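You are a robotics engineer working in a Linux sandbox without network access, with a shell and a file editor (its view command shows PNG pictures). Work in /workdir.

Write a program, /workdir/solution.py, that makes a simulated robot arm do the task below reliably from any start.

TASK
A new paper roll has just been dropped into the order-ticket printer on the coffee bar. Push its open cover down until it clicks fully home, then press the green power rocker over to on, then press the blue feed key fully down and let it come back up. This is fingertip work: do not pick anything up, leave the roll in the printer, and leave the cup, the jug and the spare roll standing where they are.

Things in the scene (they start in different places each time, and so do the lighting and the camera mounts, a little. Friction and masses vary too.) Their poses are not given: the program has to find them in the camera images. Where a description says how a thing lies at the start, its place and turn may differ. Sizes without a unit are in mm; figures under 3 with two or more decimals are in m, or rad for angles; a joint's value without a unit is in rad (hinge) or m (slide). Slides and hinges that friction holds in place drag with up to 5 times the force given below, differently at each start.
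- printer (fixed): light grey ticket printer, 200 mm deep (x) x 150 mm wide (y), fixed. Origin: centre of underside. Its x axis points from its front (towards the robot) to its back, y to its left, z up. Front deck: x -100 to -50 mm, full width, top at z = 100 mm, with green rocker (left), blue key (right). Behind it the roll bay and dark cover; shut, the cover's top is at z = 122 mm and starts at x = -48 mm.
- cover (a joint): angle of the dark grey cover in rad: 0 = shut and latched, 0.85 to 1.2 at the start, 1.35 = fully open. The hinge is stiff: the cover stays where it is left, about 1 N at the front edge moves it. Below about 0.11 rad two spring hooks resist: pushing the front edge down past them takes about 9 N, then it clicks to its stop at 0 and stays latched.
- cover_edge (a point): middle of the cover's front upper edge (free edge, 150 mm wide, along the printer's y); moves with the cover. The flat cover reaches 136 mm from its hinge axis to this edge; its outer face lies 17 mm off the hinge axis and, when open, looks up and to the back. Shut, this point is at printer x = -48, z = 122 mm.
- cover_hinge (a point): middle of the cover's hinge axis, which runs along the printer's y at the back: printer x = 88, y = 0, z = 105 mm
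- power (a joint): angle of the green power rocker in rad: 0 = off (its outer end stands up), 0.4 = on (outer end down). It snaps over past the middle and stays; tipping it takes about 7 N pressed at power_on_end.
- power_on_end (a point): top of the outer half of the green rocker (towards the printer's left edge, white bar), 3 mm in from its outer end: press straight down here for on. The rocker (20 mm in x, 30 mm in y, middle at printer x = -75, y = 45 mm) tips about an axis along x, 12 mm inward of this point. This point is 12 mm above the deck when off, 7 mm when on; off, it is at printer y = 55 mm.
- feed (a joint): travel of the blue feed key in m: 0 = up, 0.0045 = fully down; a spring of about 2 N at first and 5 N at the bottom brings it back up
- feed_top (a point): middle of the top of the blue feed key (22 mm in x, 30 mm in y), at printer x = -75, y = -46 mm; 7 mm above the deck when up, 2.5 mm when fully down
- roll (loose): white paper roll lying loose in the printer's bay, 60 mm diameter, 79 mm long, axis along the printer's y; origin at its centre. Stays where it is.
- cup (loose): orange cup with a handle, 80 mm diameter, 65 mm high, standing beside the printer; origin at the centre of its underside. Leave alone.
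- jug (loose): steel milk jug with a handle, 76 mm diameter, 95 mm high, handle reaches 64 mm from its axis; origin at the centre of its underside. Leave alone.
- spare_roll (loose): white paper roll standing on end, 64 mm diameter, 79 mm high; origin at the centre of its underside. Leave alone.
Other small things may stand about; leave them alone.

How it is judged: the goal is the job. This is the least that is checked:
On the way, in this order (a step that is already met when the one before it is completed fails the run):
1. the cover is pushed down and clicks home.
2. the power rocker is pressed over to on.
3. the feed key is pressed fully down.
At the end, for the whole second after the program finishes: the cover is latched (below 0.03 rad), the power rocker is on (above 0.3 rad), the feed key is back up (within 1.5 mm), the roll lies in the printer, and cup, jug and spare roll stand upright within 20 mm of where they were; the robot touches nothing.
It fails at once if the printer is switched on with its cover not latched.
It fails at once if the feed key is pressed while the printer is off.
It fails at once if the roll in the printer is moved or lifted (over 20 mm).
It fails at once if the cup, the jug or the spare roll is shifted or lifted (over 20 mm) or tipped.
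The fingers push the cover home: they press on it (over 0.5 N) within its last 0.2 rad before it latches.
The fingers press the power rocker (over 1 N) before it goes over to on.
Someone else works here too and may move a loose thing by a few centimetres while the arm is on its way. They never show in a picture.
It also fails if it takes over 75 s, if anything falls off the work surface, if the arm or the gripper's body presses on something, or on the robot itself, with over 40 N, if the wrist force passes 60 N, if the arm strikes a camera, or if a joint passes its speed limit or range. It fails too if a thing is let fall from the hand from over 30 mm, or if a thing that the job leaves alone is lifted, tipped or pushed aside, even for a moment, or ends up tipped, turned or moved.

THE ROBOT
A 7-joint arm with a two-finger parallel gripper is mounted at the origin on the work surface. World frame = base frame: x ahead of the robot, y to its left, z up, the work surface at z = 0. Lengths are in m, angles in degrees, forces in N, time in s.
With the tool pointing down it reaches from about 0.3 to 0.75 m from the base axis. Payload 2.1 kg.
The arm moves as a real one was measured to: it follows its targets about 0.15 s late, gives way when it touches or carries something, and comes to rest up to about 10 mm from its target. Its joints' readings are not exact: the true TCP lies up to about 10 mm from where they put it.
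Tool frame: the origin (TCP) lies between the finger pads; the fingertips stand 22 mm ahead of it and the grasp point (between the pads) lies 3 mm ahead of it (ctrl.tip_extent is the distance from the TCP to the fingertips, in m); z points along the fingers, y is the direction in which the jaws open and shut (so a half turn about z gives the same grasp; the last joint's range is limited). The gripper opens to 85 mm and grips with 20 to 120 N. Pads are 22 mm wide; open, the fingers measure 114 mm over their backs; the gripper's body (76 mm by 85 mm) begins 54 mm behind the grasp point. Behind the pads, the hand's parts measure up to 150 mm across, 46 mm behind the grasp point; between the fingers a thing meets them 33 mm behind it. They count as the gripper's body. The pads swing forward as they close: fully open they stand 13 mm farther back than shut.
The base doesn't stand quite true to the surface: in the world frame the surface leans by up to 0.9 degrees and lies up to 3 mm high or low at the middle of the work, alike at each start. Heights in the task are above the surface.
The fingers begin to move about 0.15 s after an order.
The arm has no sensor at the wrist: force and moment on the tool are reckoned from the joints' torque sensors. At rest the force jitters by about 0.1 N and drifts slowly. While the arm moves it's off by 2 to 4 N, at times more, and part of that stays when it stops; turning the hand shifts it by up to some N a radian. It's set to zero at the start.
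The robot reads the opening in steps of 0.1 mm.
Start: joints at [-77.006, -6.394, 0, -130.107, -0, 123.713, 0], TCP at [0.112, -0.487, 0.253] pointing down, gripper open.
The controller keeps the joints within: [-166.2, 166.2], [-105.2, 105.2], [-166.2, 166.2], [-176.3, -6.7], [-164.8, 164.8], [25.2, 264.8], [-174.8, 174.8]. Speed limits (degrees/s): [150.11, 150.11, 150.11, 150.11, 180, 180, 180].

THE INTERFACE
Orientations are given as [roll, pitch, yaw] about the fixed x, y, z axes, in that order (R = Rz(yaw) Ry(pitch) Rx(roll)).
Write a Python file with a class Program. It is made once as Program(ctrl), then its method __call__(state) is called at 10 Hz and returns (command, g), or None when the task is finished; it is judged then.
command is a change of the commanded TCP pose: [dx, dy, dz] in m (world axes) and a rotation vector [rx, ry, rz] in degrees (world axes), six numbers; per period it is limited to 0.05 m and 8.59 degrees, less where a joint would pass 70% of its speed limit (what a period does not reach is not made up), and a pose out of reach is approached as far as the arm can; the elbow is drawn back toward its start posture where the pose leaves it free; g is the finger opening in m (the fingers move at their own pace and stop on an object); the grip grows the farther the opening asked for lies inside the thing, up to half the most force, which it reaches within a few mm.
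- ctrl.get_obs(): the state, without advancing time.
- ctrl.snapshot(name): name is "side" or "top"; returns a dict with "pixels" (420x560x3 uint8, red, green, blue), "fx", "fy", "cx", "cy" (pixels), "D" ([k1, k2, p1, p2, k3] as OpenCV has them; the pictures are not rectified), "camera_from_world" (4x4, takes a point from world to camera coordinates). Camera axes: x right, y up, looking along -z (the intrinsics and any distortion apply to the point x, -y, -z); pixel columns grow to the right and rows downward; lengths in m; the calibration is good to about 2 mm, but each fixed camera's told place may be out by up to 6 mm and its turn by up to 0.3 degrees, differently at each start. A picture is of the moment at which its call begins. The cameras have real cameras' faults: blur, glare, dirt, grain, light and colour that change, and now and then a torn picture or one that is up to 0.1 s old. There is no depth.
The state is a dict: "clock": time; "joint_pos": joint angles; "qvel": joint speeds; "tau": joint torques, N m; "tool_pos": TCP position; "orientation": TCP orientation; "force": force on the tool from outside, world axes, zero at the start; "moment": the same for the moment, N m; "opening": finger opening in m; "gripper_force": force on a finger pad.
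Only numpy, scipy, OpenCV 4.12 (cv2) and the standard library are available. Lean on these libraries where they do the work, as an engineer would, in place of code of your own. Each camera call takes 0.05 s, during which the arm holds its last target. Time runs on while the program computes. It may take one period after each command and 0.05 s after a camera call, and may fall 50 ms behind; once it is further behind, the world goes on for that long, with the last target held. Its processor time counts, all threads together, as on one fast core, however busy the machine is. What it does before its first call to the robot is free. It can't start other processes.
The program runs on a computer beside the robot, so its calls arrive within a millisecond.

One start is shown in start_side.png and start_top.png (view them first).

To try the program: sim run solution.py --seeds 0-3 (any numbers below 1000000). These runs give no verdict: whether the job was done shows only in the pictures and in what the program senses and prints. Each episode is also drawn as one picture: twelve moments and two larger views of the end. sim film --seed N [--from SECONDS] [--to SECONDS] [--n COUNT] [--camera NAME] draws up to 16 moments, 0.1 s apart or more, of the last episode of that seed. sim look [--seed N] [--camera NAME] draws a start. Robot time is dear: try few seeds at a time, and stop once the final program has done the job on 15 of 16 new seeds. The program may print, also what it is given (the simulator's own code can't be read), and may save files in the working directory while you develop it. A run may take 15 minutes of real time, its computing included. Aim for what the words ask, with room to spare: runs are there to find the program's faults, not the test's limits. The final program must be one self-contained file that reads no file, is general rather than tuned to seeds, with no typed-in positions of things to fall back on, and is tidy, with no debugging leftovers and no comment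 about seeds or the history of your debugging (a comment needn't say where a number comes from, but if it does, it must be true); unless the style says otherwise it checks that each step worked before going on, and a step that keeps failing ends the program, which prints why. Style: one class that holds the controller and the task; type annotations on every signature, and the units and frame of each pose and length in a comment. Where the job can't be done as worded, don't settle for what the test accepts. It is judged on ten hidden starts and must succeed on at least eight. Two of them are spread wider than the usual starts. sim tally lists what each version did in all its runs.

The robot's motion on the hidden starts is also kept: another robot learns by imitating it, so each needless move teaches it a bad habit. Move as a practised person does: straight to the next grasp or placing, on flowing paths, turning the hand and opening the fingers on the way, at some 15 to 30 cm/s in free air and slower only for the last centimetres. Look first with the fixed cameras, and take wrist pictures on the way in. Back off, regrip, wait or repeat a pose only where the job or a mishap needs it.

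View /workdir/start_side.png

View /workdir/start_top.png

```bash
cd /workdir; ls -la; sim --help; sim run --help; sim look --help; sim film --help; nproc; python -V
```

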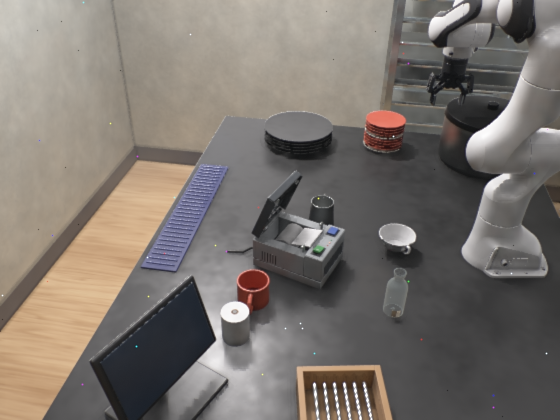

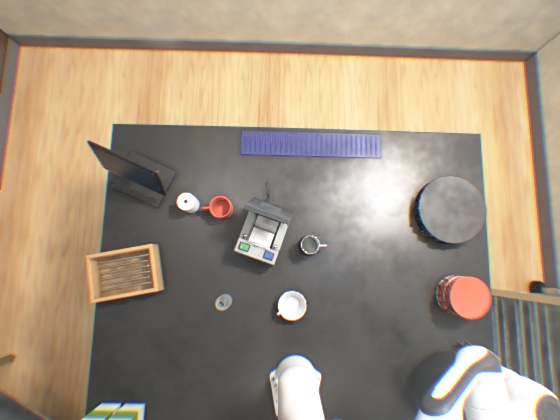

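```text
total 504
drwxr-xr-x  3 agent agent   4096 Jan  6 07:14 .
drwxr-xr-x 23 root  root    4096 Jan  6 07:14 ..
drwxr-xr-x  2 agent agent   4096 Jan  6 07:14 pics
-rw-r--r--  1 agent agent 246061 Jan  1  1970 start_side.png
-rw-r--r--  1 agent agent 253112 Jan  1  1970 start_top.png
usage: sim [-h] {run,look,film,tally} ...

positional arguments:
  {run,look,film,tally}

options:
  -h, --help            show this help message and exit
usage: sim run [-h] [--seeds SEEDS] [--film] program

positional arguments:
  program

options:
  -h, --help     show this help message and exit
  --seeds SEEDS
  --film
usage: sim look [-h] [--seed SEED] [--camera CAMERA]

options:
  -h, --help       show this help message and exit
  --seed SEED
  --camera CAMERA
usage: sim film [-h] [--seed SEED] [--from START] [--to STOP] [--n N]
                [--camera CAMERA]

options:
  -h, --help       show this help message and exit
  --seed SEED
  --from START
  --to STOP
  --n N
  --camera CAMERA
4
Python 3.13.15
```

```bash
cd /workdir; mkdir -p data; cat > grab.py <<'E'
import numpy as np, pickle, time, os
class Program:
    def __init__(s, ctrl):
        s.c=ctrl
    def __call__(s, st):
        d={'st':st,'side':[s.c.snapshot('side') for _ in range(3)],'top':[s.c.snapshot('top') for _ in range(3)]}
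        n=len(os.listdir('/workdir/data'))
        pickle.dump(d,open(f'/workdir/data/g{time.time_ns()}.pkl','wb'))
        print(st, s.c.tip_extent, [a for a in dir(s.c) if a[0]!='_'])
        for k in ('side','top'): print({a:b for a,b in d[k][0].items() if a!='pixels'})
        return None
E
sim run grab.py --seeds 0-1; ls data pics
```

```text
seed 0: ran (1.6 s)
  peaks (forces smoothed over 0.04 s; joint_speed as a share of its limit): {'wrist_N': 0.08, 'joint_speed': 0.0}
  printed:
    {'clock': 0.0, 'joint_pos': array([-7.70056790e+01, -6.43598296e+00,  2.85367129e-04, -1.30197581e+02,
            2.68774971e-06,  1.23714027e+02,  2.71547221e-04]), 'qvel': array([-0.03506988, -0.0324146 , -0.03165854, -0.00507298,  0.00103945,
            0.07955408, -0.00660733]), 'tau': array([ -0.03247914, -27.02410881,  -0.0634544 ,  23.02527448,
             0.65707472,   2.43932968,   0.09771392]), 'tool_pos': array([ 0.11230227, -0.4866438 ,  0.25296655]), 'orientation': array([ 1.79999970e+02,  4.75708295e-02, -7.70056685e+01]), 'force': array([0., 0., 0.]), 'moment': array([-0.00223334, -0.00144461, -0.0033593 ]), 'gripper_force': 0.0, 'opening': 0.08542799999999999} 0.022 ['PlanningError', 'get_obs', 'snapshot', 'tip_extent']
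    {'fx': 529.9583333333334, 'fy': 529.4683333333334, 'cx': 280.16499999999996, 'cy': 204.73999999999998, 'D': array([0., 0., 0., 0., 0.]), 'camera_from_world': array([[-0.98765438, -0.15660595, -0.00366084,  0.57259146],
           [ 0.08258581, -0.54041116,  0.83733826, -0.14235941],
           [-0.13311052,  0.82669846,  0.54667288, -1.48809699],
           [ 0.        ,  0.        ,  0.        ,  1.        ]])}
    {'fx': 342.97375, 'fy': 342.57124999999996, 'cx': 283.70875, 'cy': 212.5975, 'D': array([-5.293e-02,  5.821e-02,  7.000e-05,  2.400e-04, -1.911e-02]), 'camera_from_world': array([[ 0.01101584, -0.99991804,  0.00652355,  0.05527591],
           [ 0.99121973,  0.01177923,  0.13169926, -0.58309597],
           [-0.13176531,  0.00501549,  0.99126825, -1.23656011],
           [ 0.        ,  0.        ,  0.        ,  1.        ]])}
seed 1: ran (1.6 s)
  peaks (forces smoothed over 0.04 s; joint_speed as a share of its limit): {'wrist_N': 0.08, 'joint_speed': 0.0}
  printed:
    {'clock': 0.0, 'joint_pos': array([-7.70055033e+01, -6.43582194e+00,  4.03430156e-05, -1.30197756e+02,
            5.23197976e-05,  1.23714492e+02, -7.57293635e-05]), 'qvel': array([-0.0297051 , -0.01878997,  0.03833546,  0.02666481,  0.00564462,
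            0.05170667,  0.00390325]), 'tau': array([-2.46545166e-02, -2.69658862e+01, -3.54646661e-02,  2.30945820e+01,
            7.08938697e-01,  2.46169124e+00,  9.68023131e-02]), 'tool_pos': array([ 0.11230201, -0.48664451,  0.25296447]), 'orientation': array([-1.79999961e+02,  4.74420069e-02, -7.70054165e+01]), 'force': array([0., 0., 0.]), 'moment': array([ 0.00331499, -0.00758455,  0.00224397]), 'gripper_force': 0.0, 'opening': 0.08542799999999999} 0.022 ['PlanningError', 'get_obs', 'snapshot', 'tip_extent']
    {'fx': 529.9583333333334, 'fy': 529.4683333333334, 'cx': 280.16499999999996, 'cy': 204.73999999999998, 'D': array([0., 0., 0., 0., 0.]), 'camera_from_world': array([[-0.99139533, -0.13088582, -0.00204824,  0.55652575],
           [ 0.06910089, -0.53656629,  0.84102419, -0.14451248],
           [-0.11117716,  0.83364592,  0.54099364, -1.49350323],
           [ 0.        ,  0.        ,  0.        ,  1.        ]])}
    {'fx': 342.97375, 'fy': 342.57124999999996, 'cx': 283.70875, 'cy': 212.5975, 'D': array([-5.293e-02,  5.821e-02,  7.000e-05,  2.400e-04, -1.911e-02]), 'camera_from_world': array([[ 0.01420219, -0.99936779,  0.03259315,  0.04111762],
           [ 0.99060389,  0.018497  ,  0.13550568, -0.58554425],
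           [-0.13602289,  0.03036242,  0.99024032, -1.21782886],
           [ 0.        ,  0.        ,  0.        ,  1.        ]])}
2 run
data:
g1799219679336898801.pkl
g1799219679411898775.pkl

pics:
```

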